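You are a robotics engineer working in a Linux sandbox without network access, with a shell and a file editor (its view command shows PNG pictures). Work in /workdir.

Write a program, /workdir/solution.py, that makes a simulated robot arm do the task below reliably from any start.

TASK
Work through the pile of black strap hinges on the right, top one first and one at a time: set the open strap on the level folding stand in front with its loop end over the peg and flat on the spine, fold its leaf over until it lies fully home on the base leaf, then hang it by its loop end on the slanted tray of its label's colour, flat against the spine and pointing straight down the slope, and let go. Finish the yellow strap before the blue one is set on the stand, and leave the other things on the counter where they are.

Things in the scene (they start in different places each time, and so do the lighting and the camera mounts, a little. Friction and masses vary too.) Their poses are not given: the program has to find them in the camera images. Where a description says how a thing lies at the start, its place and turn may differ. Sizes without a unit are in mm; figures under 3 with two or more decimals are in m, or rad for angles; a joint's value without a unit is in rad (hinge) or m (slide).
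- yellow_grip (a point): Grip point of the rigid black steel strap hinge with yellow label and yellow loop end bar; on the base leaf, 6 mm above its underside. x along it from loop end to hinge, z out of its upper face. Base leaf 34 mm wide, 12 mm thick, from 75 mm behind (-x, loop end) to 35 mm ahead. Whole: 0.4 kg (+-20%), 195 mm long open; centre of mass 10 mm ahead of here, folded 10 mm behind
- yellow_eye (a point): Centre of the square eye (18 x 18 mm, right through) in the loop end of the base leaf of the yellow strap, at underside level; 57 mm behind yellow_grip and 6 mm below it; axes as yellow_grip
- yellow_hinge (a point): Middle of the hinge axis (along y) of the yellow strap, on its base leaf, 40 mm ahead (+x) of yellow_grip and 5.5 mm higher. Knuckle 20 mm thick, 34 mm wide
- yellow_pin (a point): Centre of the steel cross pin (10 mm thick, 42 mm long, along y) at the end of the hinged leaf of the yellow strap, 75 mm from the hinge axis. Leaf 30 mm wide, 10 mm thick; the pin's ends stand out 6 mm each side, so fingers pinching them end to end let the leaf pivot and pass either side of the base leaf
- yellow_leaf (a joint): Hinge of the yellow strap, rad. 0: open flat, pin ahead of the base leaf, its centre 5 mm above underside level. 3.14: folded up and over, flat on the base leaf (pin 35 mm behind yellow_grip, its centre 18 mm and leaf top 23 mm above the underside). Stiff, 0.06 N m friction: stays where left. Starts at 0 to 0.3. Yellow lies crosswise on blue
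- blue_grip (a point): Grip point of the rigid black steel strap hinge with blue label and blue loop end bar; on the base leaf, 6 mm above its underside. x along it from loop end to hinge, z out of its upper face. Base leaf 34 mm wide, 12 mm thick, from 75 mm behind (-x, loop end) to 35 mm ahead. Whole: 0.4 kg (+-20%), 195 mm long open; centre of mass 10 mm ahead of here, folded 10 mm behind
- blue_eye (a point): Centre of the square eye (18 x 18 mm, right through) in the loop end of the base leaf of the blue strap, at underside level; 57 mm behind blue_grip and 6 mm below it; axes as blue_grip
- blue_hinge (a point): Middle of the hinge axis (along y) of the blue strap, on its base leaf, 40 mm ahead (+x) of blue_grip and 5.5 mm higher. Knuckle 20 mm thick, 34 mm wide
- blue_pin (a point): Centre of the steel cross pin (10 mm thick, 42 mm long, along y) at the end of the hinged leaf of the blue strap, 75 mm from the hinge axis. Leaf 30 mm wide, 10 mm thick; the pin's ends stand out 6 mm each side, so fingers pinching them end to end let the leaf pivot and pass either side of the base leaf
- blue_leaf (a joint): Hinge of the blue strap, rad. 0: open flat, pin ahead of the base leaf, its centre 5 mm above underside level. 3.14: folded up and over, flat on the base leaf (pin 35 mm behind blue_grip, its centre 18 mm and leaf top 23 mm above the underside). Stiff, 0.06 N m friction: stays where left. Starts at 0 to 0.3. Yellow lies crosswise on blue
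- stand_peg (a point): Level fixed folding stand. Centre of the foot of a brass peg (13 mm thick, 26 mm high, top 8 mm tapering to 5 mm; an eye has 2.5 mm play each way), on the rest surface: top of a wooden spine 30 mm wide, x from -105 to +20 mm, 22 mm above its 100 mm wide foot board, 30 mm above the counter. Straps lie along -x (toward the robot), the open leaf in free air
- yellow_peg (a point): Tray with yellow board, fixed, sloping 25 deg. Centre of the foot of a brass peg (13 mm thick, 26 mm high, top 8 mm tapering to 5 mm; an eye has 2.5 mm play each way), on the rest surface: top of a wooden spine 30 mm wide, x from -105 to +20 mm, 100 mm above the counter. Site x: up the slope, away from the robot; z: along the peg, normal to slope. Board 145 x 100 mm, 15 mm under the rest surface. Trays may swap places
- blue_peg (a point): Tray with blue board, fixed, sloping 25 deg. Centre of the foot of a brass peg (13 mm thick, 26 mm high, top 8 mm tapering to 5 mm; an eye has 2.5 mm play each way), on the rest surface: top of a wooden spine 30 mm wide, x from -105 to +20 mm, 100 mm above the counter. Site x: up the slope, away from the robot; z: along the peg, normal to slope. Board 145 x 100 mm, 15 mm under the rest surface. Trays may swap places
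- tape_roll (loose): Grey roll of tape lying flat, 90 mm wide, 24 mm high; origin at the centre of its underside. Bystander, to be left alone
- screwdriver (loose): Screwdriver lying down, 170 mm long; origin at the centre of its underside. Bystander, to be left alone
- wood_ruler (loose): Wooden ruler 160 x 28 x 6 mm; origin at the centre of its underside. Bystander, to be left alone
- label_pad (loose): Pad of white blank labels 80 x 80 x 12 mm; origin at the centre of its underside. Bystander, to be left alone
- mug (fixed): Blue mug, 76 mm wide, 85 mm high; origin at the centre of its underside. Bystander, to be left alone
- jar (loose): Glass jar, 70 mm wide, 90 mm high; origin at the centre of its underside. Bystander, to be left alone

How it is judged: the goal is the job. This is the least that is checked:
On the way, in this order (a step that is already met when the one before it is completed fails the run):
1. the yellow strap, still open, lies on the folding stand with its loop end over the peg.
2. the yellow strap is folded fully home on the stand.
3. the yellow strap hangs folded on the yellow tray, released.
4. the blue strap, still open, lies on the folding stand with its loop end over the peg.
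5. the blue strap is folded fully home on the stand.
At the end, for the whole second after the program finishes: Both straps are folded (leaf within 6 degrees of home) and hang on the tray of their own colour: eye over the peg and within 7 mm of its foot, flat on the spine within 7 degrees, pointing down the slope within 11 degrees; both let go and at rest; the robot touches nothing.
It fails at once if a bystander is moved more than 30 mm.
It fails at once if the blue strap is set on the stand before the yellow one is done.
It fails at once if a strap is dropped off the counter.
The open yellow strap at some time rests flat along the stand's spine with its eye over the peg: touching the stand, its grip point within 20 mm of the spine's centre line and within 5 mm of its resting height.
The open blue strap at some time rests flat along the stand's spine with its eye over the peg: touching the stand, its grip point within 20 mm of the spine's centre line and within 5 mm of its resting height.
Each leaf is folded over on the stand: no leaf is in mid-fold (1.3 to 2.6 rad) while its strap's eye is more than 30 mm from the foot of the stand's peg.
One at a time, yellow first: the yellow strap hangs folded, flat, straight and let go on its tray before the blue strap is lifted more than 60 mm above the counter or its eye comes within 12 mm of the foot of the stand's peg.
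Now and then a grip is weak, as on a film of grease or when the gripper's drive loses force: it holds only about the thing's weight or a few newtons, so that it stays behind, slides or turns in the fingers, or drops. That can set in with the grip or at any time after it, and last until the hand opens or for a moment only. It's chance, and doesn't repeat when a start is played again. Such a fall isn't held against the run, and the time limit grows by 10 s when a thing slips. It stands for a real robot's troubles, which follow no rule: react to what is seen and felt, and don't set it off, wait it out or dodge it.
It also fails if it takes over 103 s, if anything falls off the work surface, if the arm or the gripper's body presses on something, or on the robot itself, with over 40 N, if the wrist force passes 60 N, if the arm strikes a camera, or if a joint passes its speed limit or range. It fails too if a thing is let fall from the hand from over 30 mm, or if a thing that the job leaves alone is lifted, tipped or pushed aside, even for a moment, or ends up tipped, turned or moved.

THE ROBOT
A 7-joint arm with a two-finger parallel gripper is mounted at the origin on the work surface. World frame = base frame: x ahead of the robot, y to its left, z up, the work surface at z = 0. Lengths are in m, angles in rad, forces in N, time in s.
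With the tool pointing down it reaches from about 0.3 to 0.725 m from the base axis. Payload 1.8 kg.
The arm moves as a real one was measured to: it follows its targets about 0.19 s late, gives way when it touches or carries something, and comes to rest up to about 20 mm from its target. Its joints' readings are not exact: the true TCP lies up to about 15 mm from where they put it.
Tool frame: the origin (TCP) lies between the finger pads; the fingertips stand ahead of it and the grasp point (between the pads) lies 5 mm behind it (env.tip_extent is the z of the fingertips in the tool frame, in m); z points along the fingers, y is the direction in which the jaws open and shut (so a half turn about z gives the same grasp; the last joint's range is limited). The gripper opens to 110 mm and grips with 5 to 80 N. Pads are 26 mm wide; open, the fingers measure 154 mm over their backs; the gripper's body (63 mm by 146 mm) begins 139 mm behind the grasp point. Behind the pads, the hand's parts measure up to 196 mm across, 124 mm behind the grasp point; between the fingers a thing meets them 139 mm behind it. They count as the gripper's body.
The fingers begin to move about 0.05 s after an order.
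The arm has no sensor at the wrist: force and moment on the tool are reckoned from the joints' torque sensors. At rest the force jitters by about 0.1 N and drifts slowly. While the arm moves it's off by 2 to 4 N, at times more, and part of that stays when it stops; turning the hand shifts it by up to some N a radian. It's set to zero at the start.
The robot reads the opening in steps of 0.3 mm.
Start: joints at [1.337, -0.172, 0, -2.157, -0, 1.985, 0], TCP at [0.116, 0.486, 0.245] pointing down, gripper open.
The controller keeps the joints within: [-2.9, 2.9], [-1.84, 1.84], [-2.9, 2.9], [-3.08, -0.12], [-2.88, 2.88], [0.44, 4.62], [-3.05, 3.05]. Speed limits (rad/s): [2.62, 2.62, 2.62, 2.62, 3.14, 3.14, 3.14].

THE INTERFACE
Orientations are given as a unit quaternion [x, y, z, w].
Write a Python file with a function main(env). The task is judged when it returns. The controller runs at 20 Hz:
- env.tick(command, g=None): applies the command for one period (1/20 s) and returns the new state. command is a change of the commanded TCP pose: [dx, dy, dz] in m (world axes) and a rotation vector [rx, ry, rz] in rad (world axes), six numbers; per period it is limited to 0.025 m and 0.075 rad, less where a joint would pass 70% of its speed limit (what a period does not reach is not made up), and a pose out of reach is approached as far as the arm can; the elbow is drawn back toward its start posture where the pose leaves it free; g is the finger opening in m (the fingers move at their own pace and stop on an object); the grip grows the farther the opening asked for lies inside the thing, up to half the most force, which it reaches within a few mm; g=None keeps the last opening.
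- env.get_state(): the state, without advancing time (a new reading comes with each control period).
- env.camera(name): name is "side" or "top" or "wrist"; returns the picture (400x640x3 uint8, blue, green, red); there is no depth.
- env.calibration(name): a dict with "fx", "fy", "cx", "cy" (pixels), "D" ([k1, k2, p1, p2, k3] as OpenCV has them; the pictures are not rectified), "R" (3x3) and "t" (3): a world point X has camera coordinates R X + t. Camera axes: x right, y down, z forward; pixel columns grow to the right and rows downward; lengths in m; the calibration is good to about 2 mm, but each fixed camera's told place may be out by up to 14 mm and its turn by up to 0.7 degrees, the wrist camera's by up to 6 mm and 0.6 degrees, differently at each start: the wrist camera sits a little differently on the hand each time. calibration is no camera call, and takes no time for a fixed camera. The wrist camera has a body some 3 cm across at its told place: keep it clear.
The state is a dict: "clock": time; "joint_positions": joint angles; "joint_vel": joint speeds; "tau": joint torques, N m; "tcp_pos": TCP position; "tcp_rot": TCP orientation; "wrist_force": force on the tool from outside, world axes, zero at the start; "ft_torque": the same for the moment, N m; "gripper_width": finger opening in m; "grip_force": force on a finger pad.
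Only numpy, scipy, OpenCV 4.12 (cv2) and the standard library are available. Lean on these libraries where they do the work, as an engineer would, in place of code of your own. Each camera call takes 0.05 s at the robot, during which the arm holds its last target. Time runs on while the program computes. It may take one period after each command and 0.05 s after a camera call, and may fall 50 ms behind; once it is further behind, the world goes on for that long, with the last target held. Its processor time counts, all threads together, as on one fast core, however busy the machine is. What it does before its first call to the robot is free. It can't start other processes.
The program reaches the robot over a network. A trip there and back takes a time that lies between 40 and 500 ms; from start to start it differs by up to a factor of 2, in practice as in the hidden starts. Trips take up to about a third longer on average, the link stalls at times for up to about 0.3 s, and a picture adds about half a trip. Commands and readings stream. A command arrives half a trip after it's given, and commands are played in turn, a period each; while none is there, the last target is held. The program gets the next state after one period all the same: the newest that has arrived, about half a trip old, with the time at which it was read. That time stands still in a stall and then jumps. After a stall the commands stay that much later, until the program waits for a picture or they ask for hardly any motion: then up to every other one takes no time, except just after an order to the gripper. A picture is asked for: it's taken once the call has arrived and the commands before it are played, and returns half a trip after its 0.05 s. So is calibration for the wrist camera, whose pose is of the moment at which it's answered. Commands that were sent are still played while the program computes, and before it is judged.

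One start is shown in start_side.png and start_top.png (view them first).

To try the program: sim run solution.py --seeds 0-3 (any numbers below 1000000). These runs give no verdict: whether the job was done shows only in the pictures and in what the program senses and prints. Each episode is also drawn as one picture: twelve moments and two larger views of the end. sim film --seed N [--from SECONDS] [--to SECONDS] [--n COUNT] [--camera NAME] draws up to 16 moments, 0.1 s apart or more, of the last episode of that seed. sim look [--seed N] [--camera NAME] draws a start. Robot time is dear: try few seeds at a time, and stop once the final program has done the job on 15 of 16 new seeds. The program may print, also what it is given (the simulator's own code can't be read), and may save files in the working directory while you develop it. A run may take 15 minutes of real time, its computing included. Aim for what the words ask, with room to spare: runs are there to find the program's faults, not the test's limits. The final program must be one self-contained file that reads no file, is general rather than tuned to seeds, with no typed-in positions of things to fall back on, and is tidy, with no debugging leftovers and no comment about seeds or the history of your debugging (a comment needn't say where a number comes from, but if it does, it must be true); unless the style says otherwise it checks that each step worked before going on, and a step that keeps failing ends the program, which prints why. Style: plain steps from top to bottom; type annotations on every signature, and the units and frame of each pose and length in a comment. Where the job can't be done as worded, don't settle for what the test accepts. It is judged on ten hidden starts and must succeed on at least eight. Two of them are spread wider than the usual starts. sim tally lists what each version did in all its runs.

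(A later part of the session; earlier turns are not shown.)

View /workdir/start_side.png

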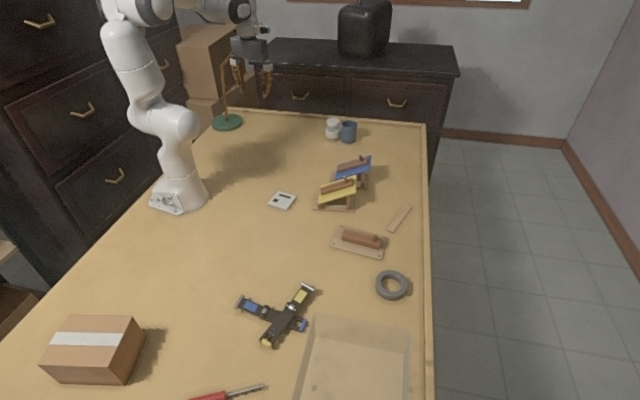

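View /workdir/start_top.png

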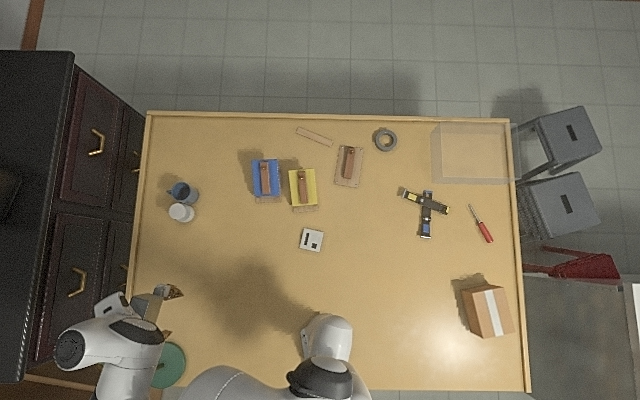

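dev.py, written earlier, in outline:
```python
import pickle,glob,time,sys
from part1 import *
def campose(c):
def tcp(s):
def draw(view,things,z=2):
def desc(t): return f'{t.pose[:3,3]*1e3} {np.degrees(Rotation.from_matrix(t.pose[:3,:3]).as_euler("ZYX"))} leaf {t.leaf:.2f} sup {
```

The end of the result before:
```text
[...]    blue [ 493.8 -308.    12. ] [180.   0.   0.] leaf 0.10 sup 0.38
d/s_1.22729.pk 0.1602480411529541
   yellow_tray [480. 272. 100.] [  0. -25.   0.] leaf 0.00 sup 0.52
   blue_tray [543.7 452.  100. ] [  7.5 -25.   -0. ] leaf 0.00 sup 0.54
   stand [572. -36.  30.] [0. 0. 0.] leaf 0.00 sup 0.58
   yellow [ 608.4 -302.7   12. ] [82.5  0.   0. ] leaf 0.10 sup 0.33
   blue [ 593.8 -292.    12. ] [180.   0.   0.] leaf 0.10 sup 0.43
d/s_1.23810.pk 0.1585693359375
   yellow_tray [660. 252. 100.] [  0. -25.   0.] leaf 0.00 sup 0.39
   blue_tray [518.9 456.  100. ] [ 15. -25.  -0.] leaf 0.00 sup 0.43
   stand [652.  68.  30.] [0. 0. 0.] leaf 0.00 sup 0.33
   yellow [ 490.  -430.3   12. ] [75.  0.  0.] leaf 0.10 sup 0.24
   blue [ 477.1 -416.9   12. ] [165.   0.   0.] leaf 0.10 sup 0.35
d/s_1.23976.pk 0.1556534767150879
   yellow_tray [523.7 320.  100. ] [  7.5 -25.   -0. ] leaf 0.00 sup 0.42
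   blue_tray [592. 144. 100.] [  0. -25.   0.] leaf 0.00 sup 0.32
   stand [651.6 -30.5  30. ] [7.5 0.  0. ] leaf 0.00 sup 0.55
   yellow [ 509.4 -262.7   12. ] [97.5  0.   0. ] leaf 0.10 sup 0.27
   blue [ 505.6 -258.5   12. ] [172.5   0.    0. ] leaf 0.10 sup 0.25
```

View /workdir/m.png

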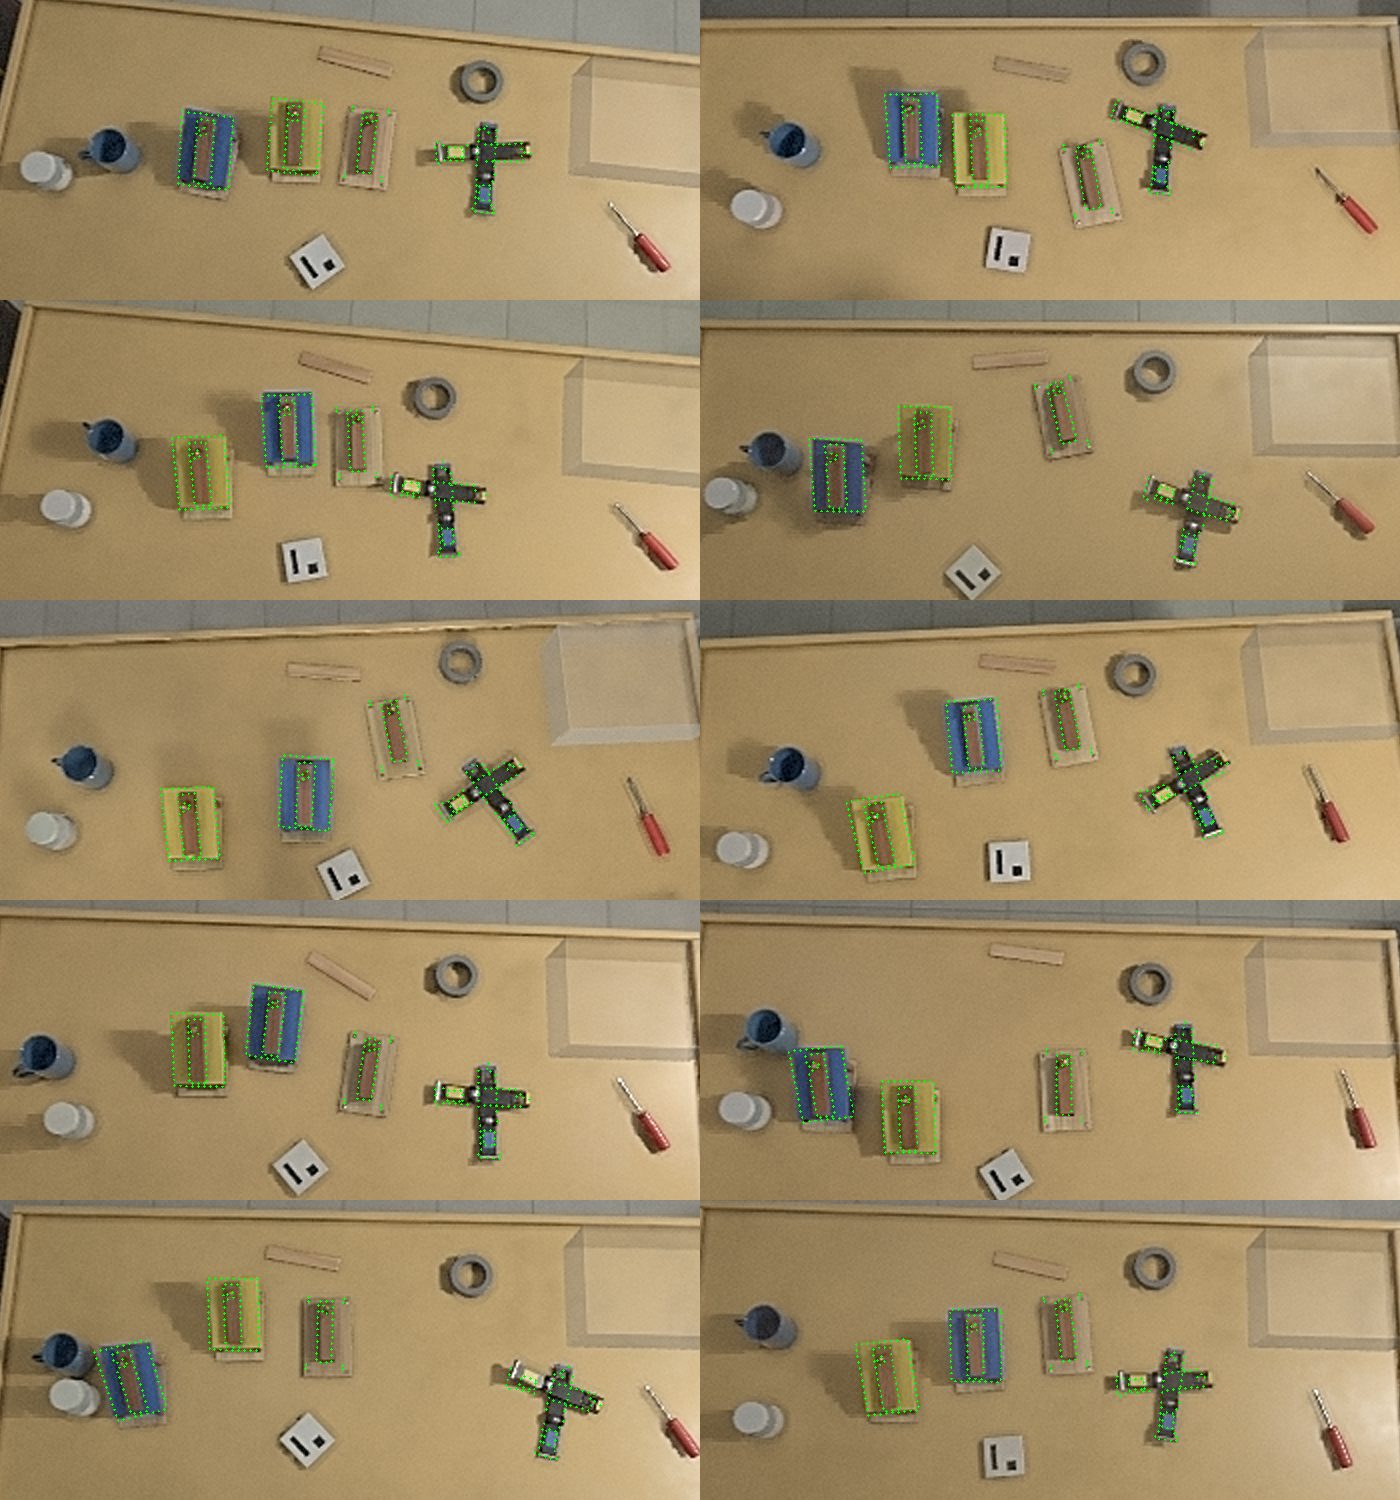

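```bash
cd /workdir; cat > dev2.py <<'E'
from dev import *
def handeye(im,k,s,mount):
    v=View(im,k,mount);f=fit(v,Thing(finger_parts(s['gripper_width']),np.eye(4)),[.004]*3+[.006]*3+[1e-6],(14,10,6,4,2.5,2.5));return inv(f.pose)@mount,f,v
def wview(im,k,s,mount):
    return View(im,k,tcp(s)@mount).behind(Thing(finger_parts(s['gripper_width']),tcp(s)))
if __name__=='__main__':
  out=[];fits=[]
  for f in sorted(glob.glob('d/s_*')):
    top,c,k,shots,log=pickle.load(open(f,'rb'));W=overview(View(top,c,campose(c)));m0=inv(tcp(log[0][2]))@campose(k);print(f)
    for im,s in shots[::-1]:
        t=time.time();m,fg,v=handeye(im,k,s,m0);print('   he',desc(fg),'%.3f'%(time.time()-t))
    row=[]
    for j,names in [(0,['yellow_tray','blue_tray']),(1,['stand']),(2,['yellow','blue']),(3,['yellow','blue'])]:
        v=wview(shots[j][0],k,shots[j][1],m);T=[]
        for n in names:
            t=time.time();vv=v.behind(T[0]) if n=='blue' else v
            g=W[n]
            if n=='yellow': g.pose[2,3]=.018
            if n=='blue': g.pose[2,3]=.006
            g=search(vv,g,(.04,.04),np.radians([-8,-4,0,4,8]),.002);t1=time.time()
            o=fit(vv,g,[.01,.01,.01,.015,.015 if n!='yellow' else .1,.1,.15]);T.append(o);fits.append((n,vv,o));print('  ',j,n,'%.2f'%g.support,desc(o),'%.3f %.3f'%(t1-t,time.time()-t1))
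        row.append(draw(v,T))
        if j==0: row[-1]=np.maximum(row[-1],draw(View(shots[0][0],k,m0),[fg]))
    out.append(np.hstack(row[:3]))
  cv2.imwrite('m.png',cv2.resize(np.vstack(out[:5]),None,fx=.5,fy=.5,interpolation=cv2.INTER_AREA))
  pickle.dump(fits,open('d/fits.pk','wb'))
E
export OMP_NUM_THREADS=1; python3 dev2.py
```

View /workdir/m.png

```text
d/s_1.19364.pk
   he [ 1.4 -1.9 -1.3] [-0.2 -0.   0.2] leaf 0.00 sup 0.66 0.019
   he [ 1.3 -2.  -1.2] [-0.2 -0.   0.2] leaf 0.00 sup 0.64 0.017
   he [ 0.8 -1.5 -1.4] [-0.1 -0.3  0.1] leaf 0.00 sup 0.62 0.015
   he [ 0.6 -1.6 -1.1] [-0.3 -0.3 -0. ] leaf 0.00 sup 0.63 0.011
   0 yellow_tray 0.55 [641.3 128.7 105.2] [  3.  -25.    0.2] leaf 0.00 sup 0.85 0.011 0.007
   0 blue_tray 0.67 [593.6 299.6  98.9] [ -5.2 -25.2   0.2] leaf 0.00 sup 0.84 0.011 0.008
   1 stand 0.40 [656.5 -19.6  19.4] [-1.6 -0.1  0.4] leaf 0.00 sup 0.42 0.005 0.009
   2 yellow 0.58 [ 619.7 -282.    16.4] [98.6  0.2 -0.2] leaf 0.23 sup 0.70 0.012 0.012
   2 blue 0.64 [ 607.2 -269.2    5.9] [179.2   0.1  -0.3] leaf 0.12 sup 0.76 0.013 0.013
   3 yellow 0.58 [ 620.  -279.8   19.7] [98.3  2.3 -0.2] leaf 0.24 sup 0.72 0.012 0.012
   3 blue 0.64 [ 608.2 -267.4    7.4] [179.5   0.1  -0.3] leaf 0.13 sup 0.66 0.012 0.013
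d/s_1.20602.pk
   he [5.2 1.4 2.7] [ 0.2 -0.1 -0. ] leaf 0.00 sup 0.47 0.011
   he [5.3 1.4 2.7] [ 0.2 -0.1 -0.1] leaf 0.00 sup 0.45 0.011
   he [5.5 1.2 2.7] [ 0.1 -0.  -0.1] leaf 0.00 sup 0.62 0.010
   he [5.4 1.2 2.8] [ 0.1 -0.  -0.1] leaf 0.00 sup 0.59 0.010
   0 yellow_tray 0.39 [618.5 125.5 106. ] [ -1.3 -25.2   0.4] leaf 0.00 sup 0.72 0.011 0.008
   0 blue_tray 0.44 [663.5 258.1 105.6] [ -3.7 -24.9  -0.3] leaf 0.00 sup 0.95 0.011 0.008
   1 stand 0.39 [570.8 -89.5  38.4] [10.1  0.1  0.4] leaf 0.00 sup 0.56 0.005 0.010
   2 yellow 0.59 [ 626.9 -269.4   15.7] [67.7  2.7  0. ] leaf 0.05 sup 0.62 0.013 0.013
   2 blue 0.62 [ 606.4 -257.8    8.5] [170.4   0.1  -0.2] leaf 0.23 sup 0.81 0.013 0.015
   3 yellow 0.60 [ 627.3 -268.2   18.8] [67.9  2.4  0.1] leaf 0.07 sup 0.64 0.014 0.014
   3 blue 0.61 [ 607.7 -256.2   10. ] [170.7   0.   -0.3] leaf 0.26 sup 0.76 0.014 0.013
d/s_1.21003.pk
   he [ 2.5 -0.2  4.8] [-0.2 -0.1  0.2] leaf 0.00 sup 0.52 0.012
   he [ 2.6 -0.2  4.8] [-0.3 -0.1  0.2] leaf 0.00 sup 0.55 0.011
   he [ 2.3 -0.1  4.7] [-0.2 -0.2  0.1] leaf 0.00 sup 0.55 0.011
   he [ 2.4 -0.1  5.3] [-0.3 -0.   0.1] leaf 0.00 sup 0.58 0.010
   0 yellow_tray 0.70 [555.6 306.6  95. ] [  5.6 -24.6  -1. ] leaf 0.00 sup 0.76 0.011 0.008
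   0 blue_tray 0.49 [663.5 136.8  98.6] [  4.8 -24.8  -0.1] leaf 0.00 sup 0.87 0.011 0.008
   1 stand 0.43 [666.9  -4.   34. ] [ 3.8 -0.   0.2] leaf 0.00 sup 0.50 0.005 0.008
   2 yellow 0.52 [ 528.6 -202.6   16.4] [87.5 -2.6  0. ] leaf 0.14 sup 0.60 0.012 0.011
   2 blue 0.46 [ 515.5 -198.2    6. ] [-173.4    0.    -0. ] leaf 0.14 sup 0.83 0.013 0.013
   3 yellow 0.22 [ 528.  -200.1   15.5] [87.4 -3.5 -0.3] leaf 0.16 sup 0.64 0.012 0.018
   3 blue 0.50 [ 515.3 -195.7    5.6] [-173.     0.    -0.1] leaf 0.16 sup 0.86 0.017 0.019
d/s_1.21421.pk
   he [ 0.8  1.8 -4.1] [-0.2 -0.2  0.1] leaf 0.00 sup 0.66 0.011
   he [ 0.7  1.7 -4.1] [-0.2 -0.3  0.2] leaf 0.00 sup 0.67 0.011
   he [ 0.9  1.4 -3.8] [-0.1 -0.   0.2] leaf 0.00 sup 0.68 0.012
   he [ 1.   1.5 -3.8] [-0.1 -0.   0.2] leaf 0.00 sup 0.68 0.010
   0 yellow_tray 0.51 [644.2 230.2 101.4] [ -4.4 -24.7   0. ] leaf 0.00 sup 0.78 0.011 0.008
   0 blue_tray 0.70 [572.5 403.6  97.6] [ -5.3 -24.9  -1.3] leaf 0.00 sup 0.80 0.011 0.008
   1 stand 0.25 [666.4 -45.8  27.6] [11.2 -0.   0. ] leaf 0.00 sup 0.28 0.005 0.010
   2 yellow 0.59 [ 483.3 -329.9   21.6] [71.1  0.8  0.1] leaf 0.18 sup 0.54 0.016 0.014
   2 blue 0.30 [ 479.9 -317.6    8.6] [166.6   0.1  -0. ] leaf 0.02 sup 0.81 0.012 0.013
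   3 yellow 0.59 [ 481.6 -324.7    9. ] [69.4 -4.   0.1] leaf 0.18 sup 0.46 0.014 0.012
   3 blue 0.23 [ 481.2 -314.5   10. ] [164.6   0.    0. ] leaf 0.02 sup 0.56 0.013 0.014
d/s_1.21476.pk
   he [-0.7 -4.3 -1.1] [-0.1 -0.   0.3] leaf 0.00 sup 0.67 0.015
   he [-0.7 -4.2 -1. ] [-0.1 -0.1  0.2] leaf 0.00 sup 0.66 0.014
   he [-1.3 -4.2 -0.6] [-0.2 -0.1  0.1] leaf 0.00 sup 0.72 0.010
   he [-1.3 -4.2 -0.9] [-0.2 -0.2  0.1] leaf 0.00 sup 0.70 0.010
   0 yellow_tray 0.67 [490.3 309.2  94.7] [ -1.6 -25.2  -1.2] leaf 0.00 sup 0.83 0.011 0.010
   0 blue_tray 0.28 [534.7  75.5  98.5] [ -4.5 -25.    0.4] leaf 0.00 sup 0.88 0.011 0.009
   1 stand 0.51 [ 676.9 -107.8   34.8] [6.1 0.  0.1] leaf 0.00 sup 0.74 0.005 0.012
   2 yellow 0.54 [ 512.4 -304.4   15.6] [119.6  -0.9   0.2] leaf 0.20 sup 0.66 0.012 0.013
   2 blue 0.43 [ 495.  -304.7    5.2] [-147.4   -0.    -0.1] leaf 0.05 sup 0.82 0.013 0.016
   3 yellow 0.53 [ 512.7 -303.1   15.4] [119.5  -1.5   0.3] leaf 0.20 sup 0.60 0.015 0.017
   3 blue 0.41 [ 495.7 -302.8    7.1] [-147.8   -0.1   -0.2] leaf 0.04 sup 0.73 0.013 0.015
d/s_1.21643.pk
   he [ 1.3  2.6 -1.4] [ 0.2  0.1 -0.1] leaf 0.00 sup 0.61 0.011
   he [ 1.4  2.7 -1.3] [ 0.1  0.1 -0.1] leaf 0.00 sup 0.63 0.013
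   he [ 1.9  2.4 -2.1] [0.1 0.1 0. ] leaf 0.00 sup 0.66 0.010
   he [ 1.8  2.4 -1.7] [-0.   0.2 -0.1] leaf 0.00 sup 0.67 0.012
   0 yellow_tray 0.47 [470.5 328.9  91.3] [  2.  -25.2  -1.1] leaf 0.00 sup 0.65 0.011 0.009
   0 blue_tray 0.35 [662.2 138.   99.7] [  2.8 -24.8   0.9] leaf 0.00 sup 0.90 0.011 0.007
   1 stand 0.24 [677.5 -56.   38.4] [ 7.8  0.  -0. ] leaf 0.00 sup 0.33 0.005 0.008
   2 yellow 0.54 [ 527.9 -318.3   16.5] [118.4   0.1   0.1] leaf 0.05 sup 0.59 0.012 0.012
   2 blue 0.53 [ 517.9 -307.5    6.9] [-163.3   -0.    -0.1] leaf 0.14 sup 0.88 0.014 0.013
   3 yellow 0.55 [ 528.5 -316.6   17.9] [118.6   1.    0.2] leaf 0.04 sup 0.62 0.013 0.012
   3 blue 0.37 [ 518.8 -305.9    8.4] [-163.2   -0.    -0.1] leaf 0.15 sup 0.87 0.012 0.013
d/s_1.22191.pk
   he [ 0.1 -2.  -1. ] [ 0.3  0.2 -0.2] leaf 0.00 sup 0.69 0.011
   he [ 0.2 -2.1 -1. ] [ 0.3  0.2 -0.1] leaf 0.00 sup 0.66 0.011
   he [-0.4 -2.  -1.5] [ 0.3 -0.2 -0.2] leaf 0.00 sup 0.68 0.011
   he [-0.3 -1.8 -1.4] [ 0.3 -0.1 -0.2] leaf 0.00 sup 0.67 0.010
   0 yellow_tray 0.60 [616.  284.5  96.4] [  0.8 -24.4  -0.4] leaf 0.00 sup 0.79 0.011 0.008
   0 blue_tray 0.46 [669.8 127.4 101.8] [ -6.1 -24.9   0.1] leaf 0.00 sup 0.91 0.011 0.007
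   1 stand 0.60 [597.7 -67.3  32.1] [-6.8  0.  -0.1] leaf 0.00 sup 0.66 0.005 0.011
   2 yellow 0.56 [ 498.7 -320.5   17.3] [84.8 -1.8  0.1] leaf 0.08 sup 0.55 0.012 0.012
   2 blue 0.30 [ 491.8 -309.7    7.5] [179.1   0.   -0. ] leaf 0.10 sup 0.92 0.013 0.012
   3 yellow 0.55 [ 500.1 -318.9   18. ] [84.8 -0.2  0.1] leaf 0.10 sup 0.40 0.013 0.012
   3 blue 0.24 [ 492.7 -308.3   10.4] [179.3  -0.   -0. ] leaf 0.10 sup 0.89 0.014 0.012
d/s_1.22729.pk
   he [-2.9  0.9  0.9] [ 0.4  0.1 -0.1] leaf 0.00 sup 0.68 0.013
   he [-3.   0.9  1. ] [ 0.3  0.1 -0.1] leaf 0.00 sup 0.66 0.012
   he [-3.3  0.9  0.7] [ 0.2 -0.1 -0.1] leaf 0.00 sup 0.64 0.011
   he [-3.4  1.   0.8] [ 0.2 -0.1 -0.2] leaf 0.00 sup 0.67 0.010
   0 yellow_tray 0.75 [479.4 262.6  95. ] [  1.9 -25.4  -0.9] leaf 0.00 sup 0.81 0.012 0.008
   0 blue_tray 0.73 [545.6 438.8  96.7] [  0.5 -25.1  -1. ] leaf 0.00 sup 0.83 0.011 0.008
   1 stand 0.57 [565.6 -46.9  34.2] [3.4 0.2 0.2] leaf 0.00 sup 0.59 0.005 0.009
   2 yellow 0.59 [ 594.6 -315.4   19.3] [77.   2.6 -0. ] leaf 0.11 sup 0.66 0.012 0.012
   2 blue 0.63 [ 580.4 -303.7    9.5] [179.9  -0.   -0.1] leaf 0.19 sup 0.80 0.015 0.019
   3 yellow 0.60 [ 595.8 -313.1   20.9] [77.2  3.3 -0.1] leaf 0.12 sup 0.68 0.017 0.014
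   3 blue 0.63 [ 581.8 -301.9    9.2] [-180.    0.   -0.] leaf 0.18 sup 0.87 0.014 0.014
d/s_1.23810.pk
   he [ 1.5 -0.2 -2.2] [-0.  -0.1  0.3] leaf 0.00 sup 0.65 0.011
   he [ 1.6 -0.2 -2.3] [ 0.  -0.1  0.3] leaf 0.00 sup 0.65 0.011
   he [ 1.3 -0.3 -2.3] [-0.1 -0.2  0.1] leaf 0.00 sup 0.63 0.011
   he [ 1.3 -0.3 -2.1] [-0.2 -0.1  0.1] leaf 0.00 sup 0.66 0.010
   0 yellow_tray 0.36 [658.8 250.3  98.3] [  1.5 -25.   -0.8] leaf 0.00 sup 0.58 0.011 0.007
   0 blue_tray 0.70 [535.6 456.5  96.8] [  6.6 -25.   -0.5] leaf 0.00 sup 0.78 0.011 0.008
   1 stand 0.37 [656.4  62.8  31.6] [ 1.3 -0.  -0.1] leaf 0.00 sup 0.57 0.005 0.009
   2 yellow 0.50 [ 487.9 -432.2   21.7] [68.1 -0.3 -0. ] leaf 0.05 sup 0.66 0.012 0.012
   2 blue 0.60 [ 472.4 -418.2    7.3] [167.4   0.1   0.2] leaf 0.02 sup 0.80 0.012 0.013
   3 yellow 0.50 [ 488.1 -431.1   19.2] [68.4  1.2  0.1] leaf 0.10 sup 0.71 0.013 0.013
   3 blue 0.58 [ 473.1 -416.8    8.6] [167.4   0.1   0.1] leaf 0.03 sup 0.74 0.013 0.013
d/s_1.23976.pk
   he [-2.1 -4.1  3.4] [-0.1 -0.   0.3] leaf 0.00 sup 0.68 0.011
   he [-2.1 -4.1  3.4] [-0.2 -0.   0.2] leaf 0.00 sup 0.64 0.011
   he [-2.3 -4.1  3.3] [-0.1 -0.1  0.2] leaf 0.00 sup 0.62 0.011
   he [-2.2 -4.1  2.8] [-0.2 -0.1  0.2] leaf 0.00 sup 0.68 0.011
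   0 yellow_tray 0.70 [539.  309.1  93.4] [  2.9 -24.9  -0. ] leaf 0.00 sup 0.75 0.011 0.008
   0 blue_tray 0.74 [607.2 132.   99.3] [  3.7 -25.    0.7] leaf 0.00 sup 0.88 0.011 0.008
   1 stand 0.66 [660.7 -47.7  31.2] [ 5.4 -0.   0.1] leaf 0.00 sup 0.68 0.005 0.009
   2 yellow 0.40 [ 512.1 -284.3   12.2] [92.1 -0.5  0.1] leaf 0.16 sup 0.65 0.012 0.012
   2 blue 0.64 [ 505.5 -274.8    7.9] [172.8  -0.1  -0.2] leaf 0.27 sup 0.85 0.013 0.015
   3 yellow 0.30 [ 511.5 -284.1   10.8] [90.9 -3.6  0.1] leaf 0.11 sup 0.69 0.013 0.012
   3 blue 0.63 [ 505.5 -273.     6.3] [172.9  -0.1  -0.3] leaf 0.29 sup 0.84 0.013 0.013
```

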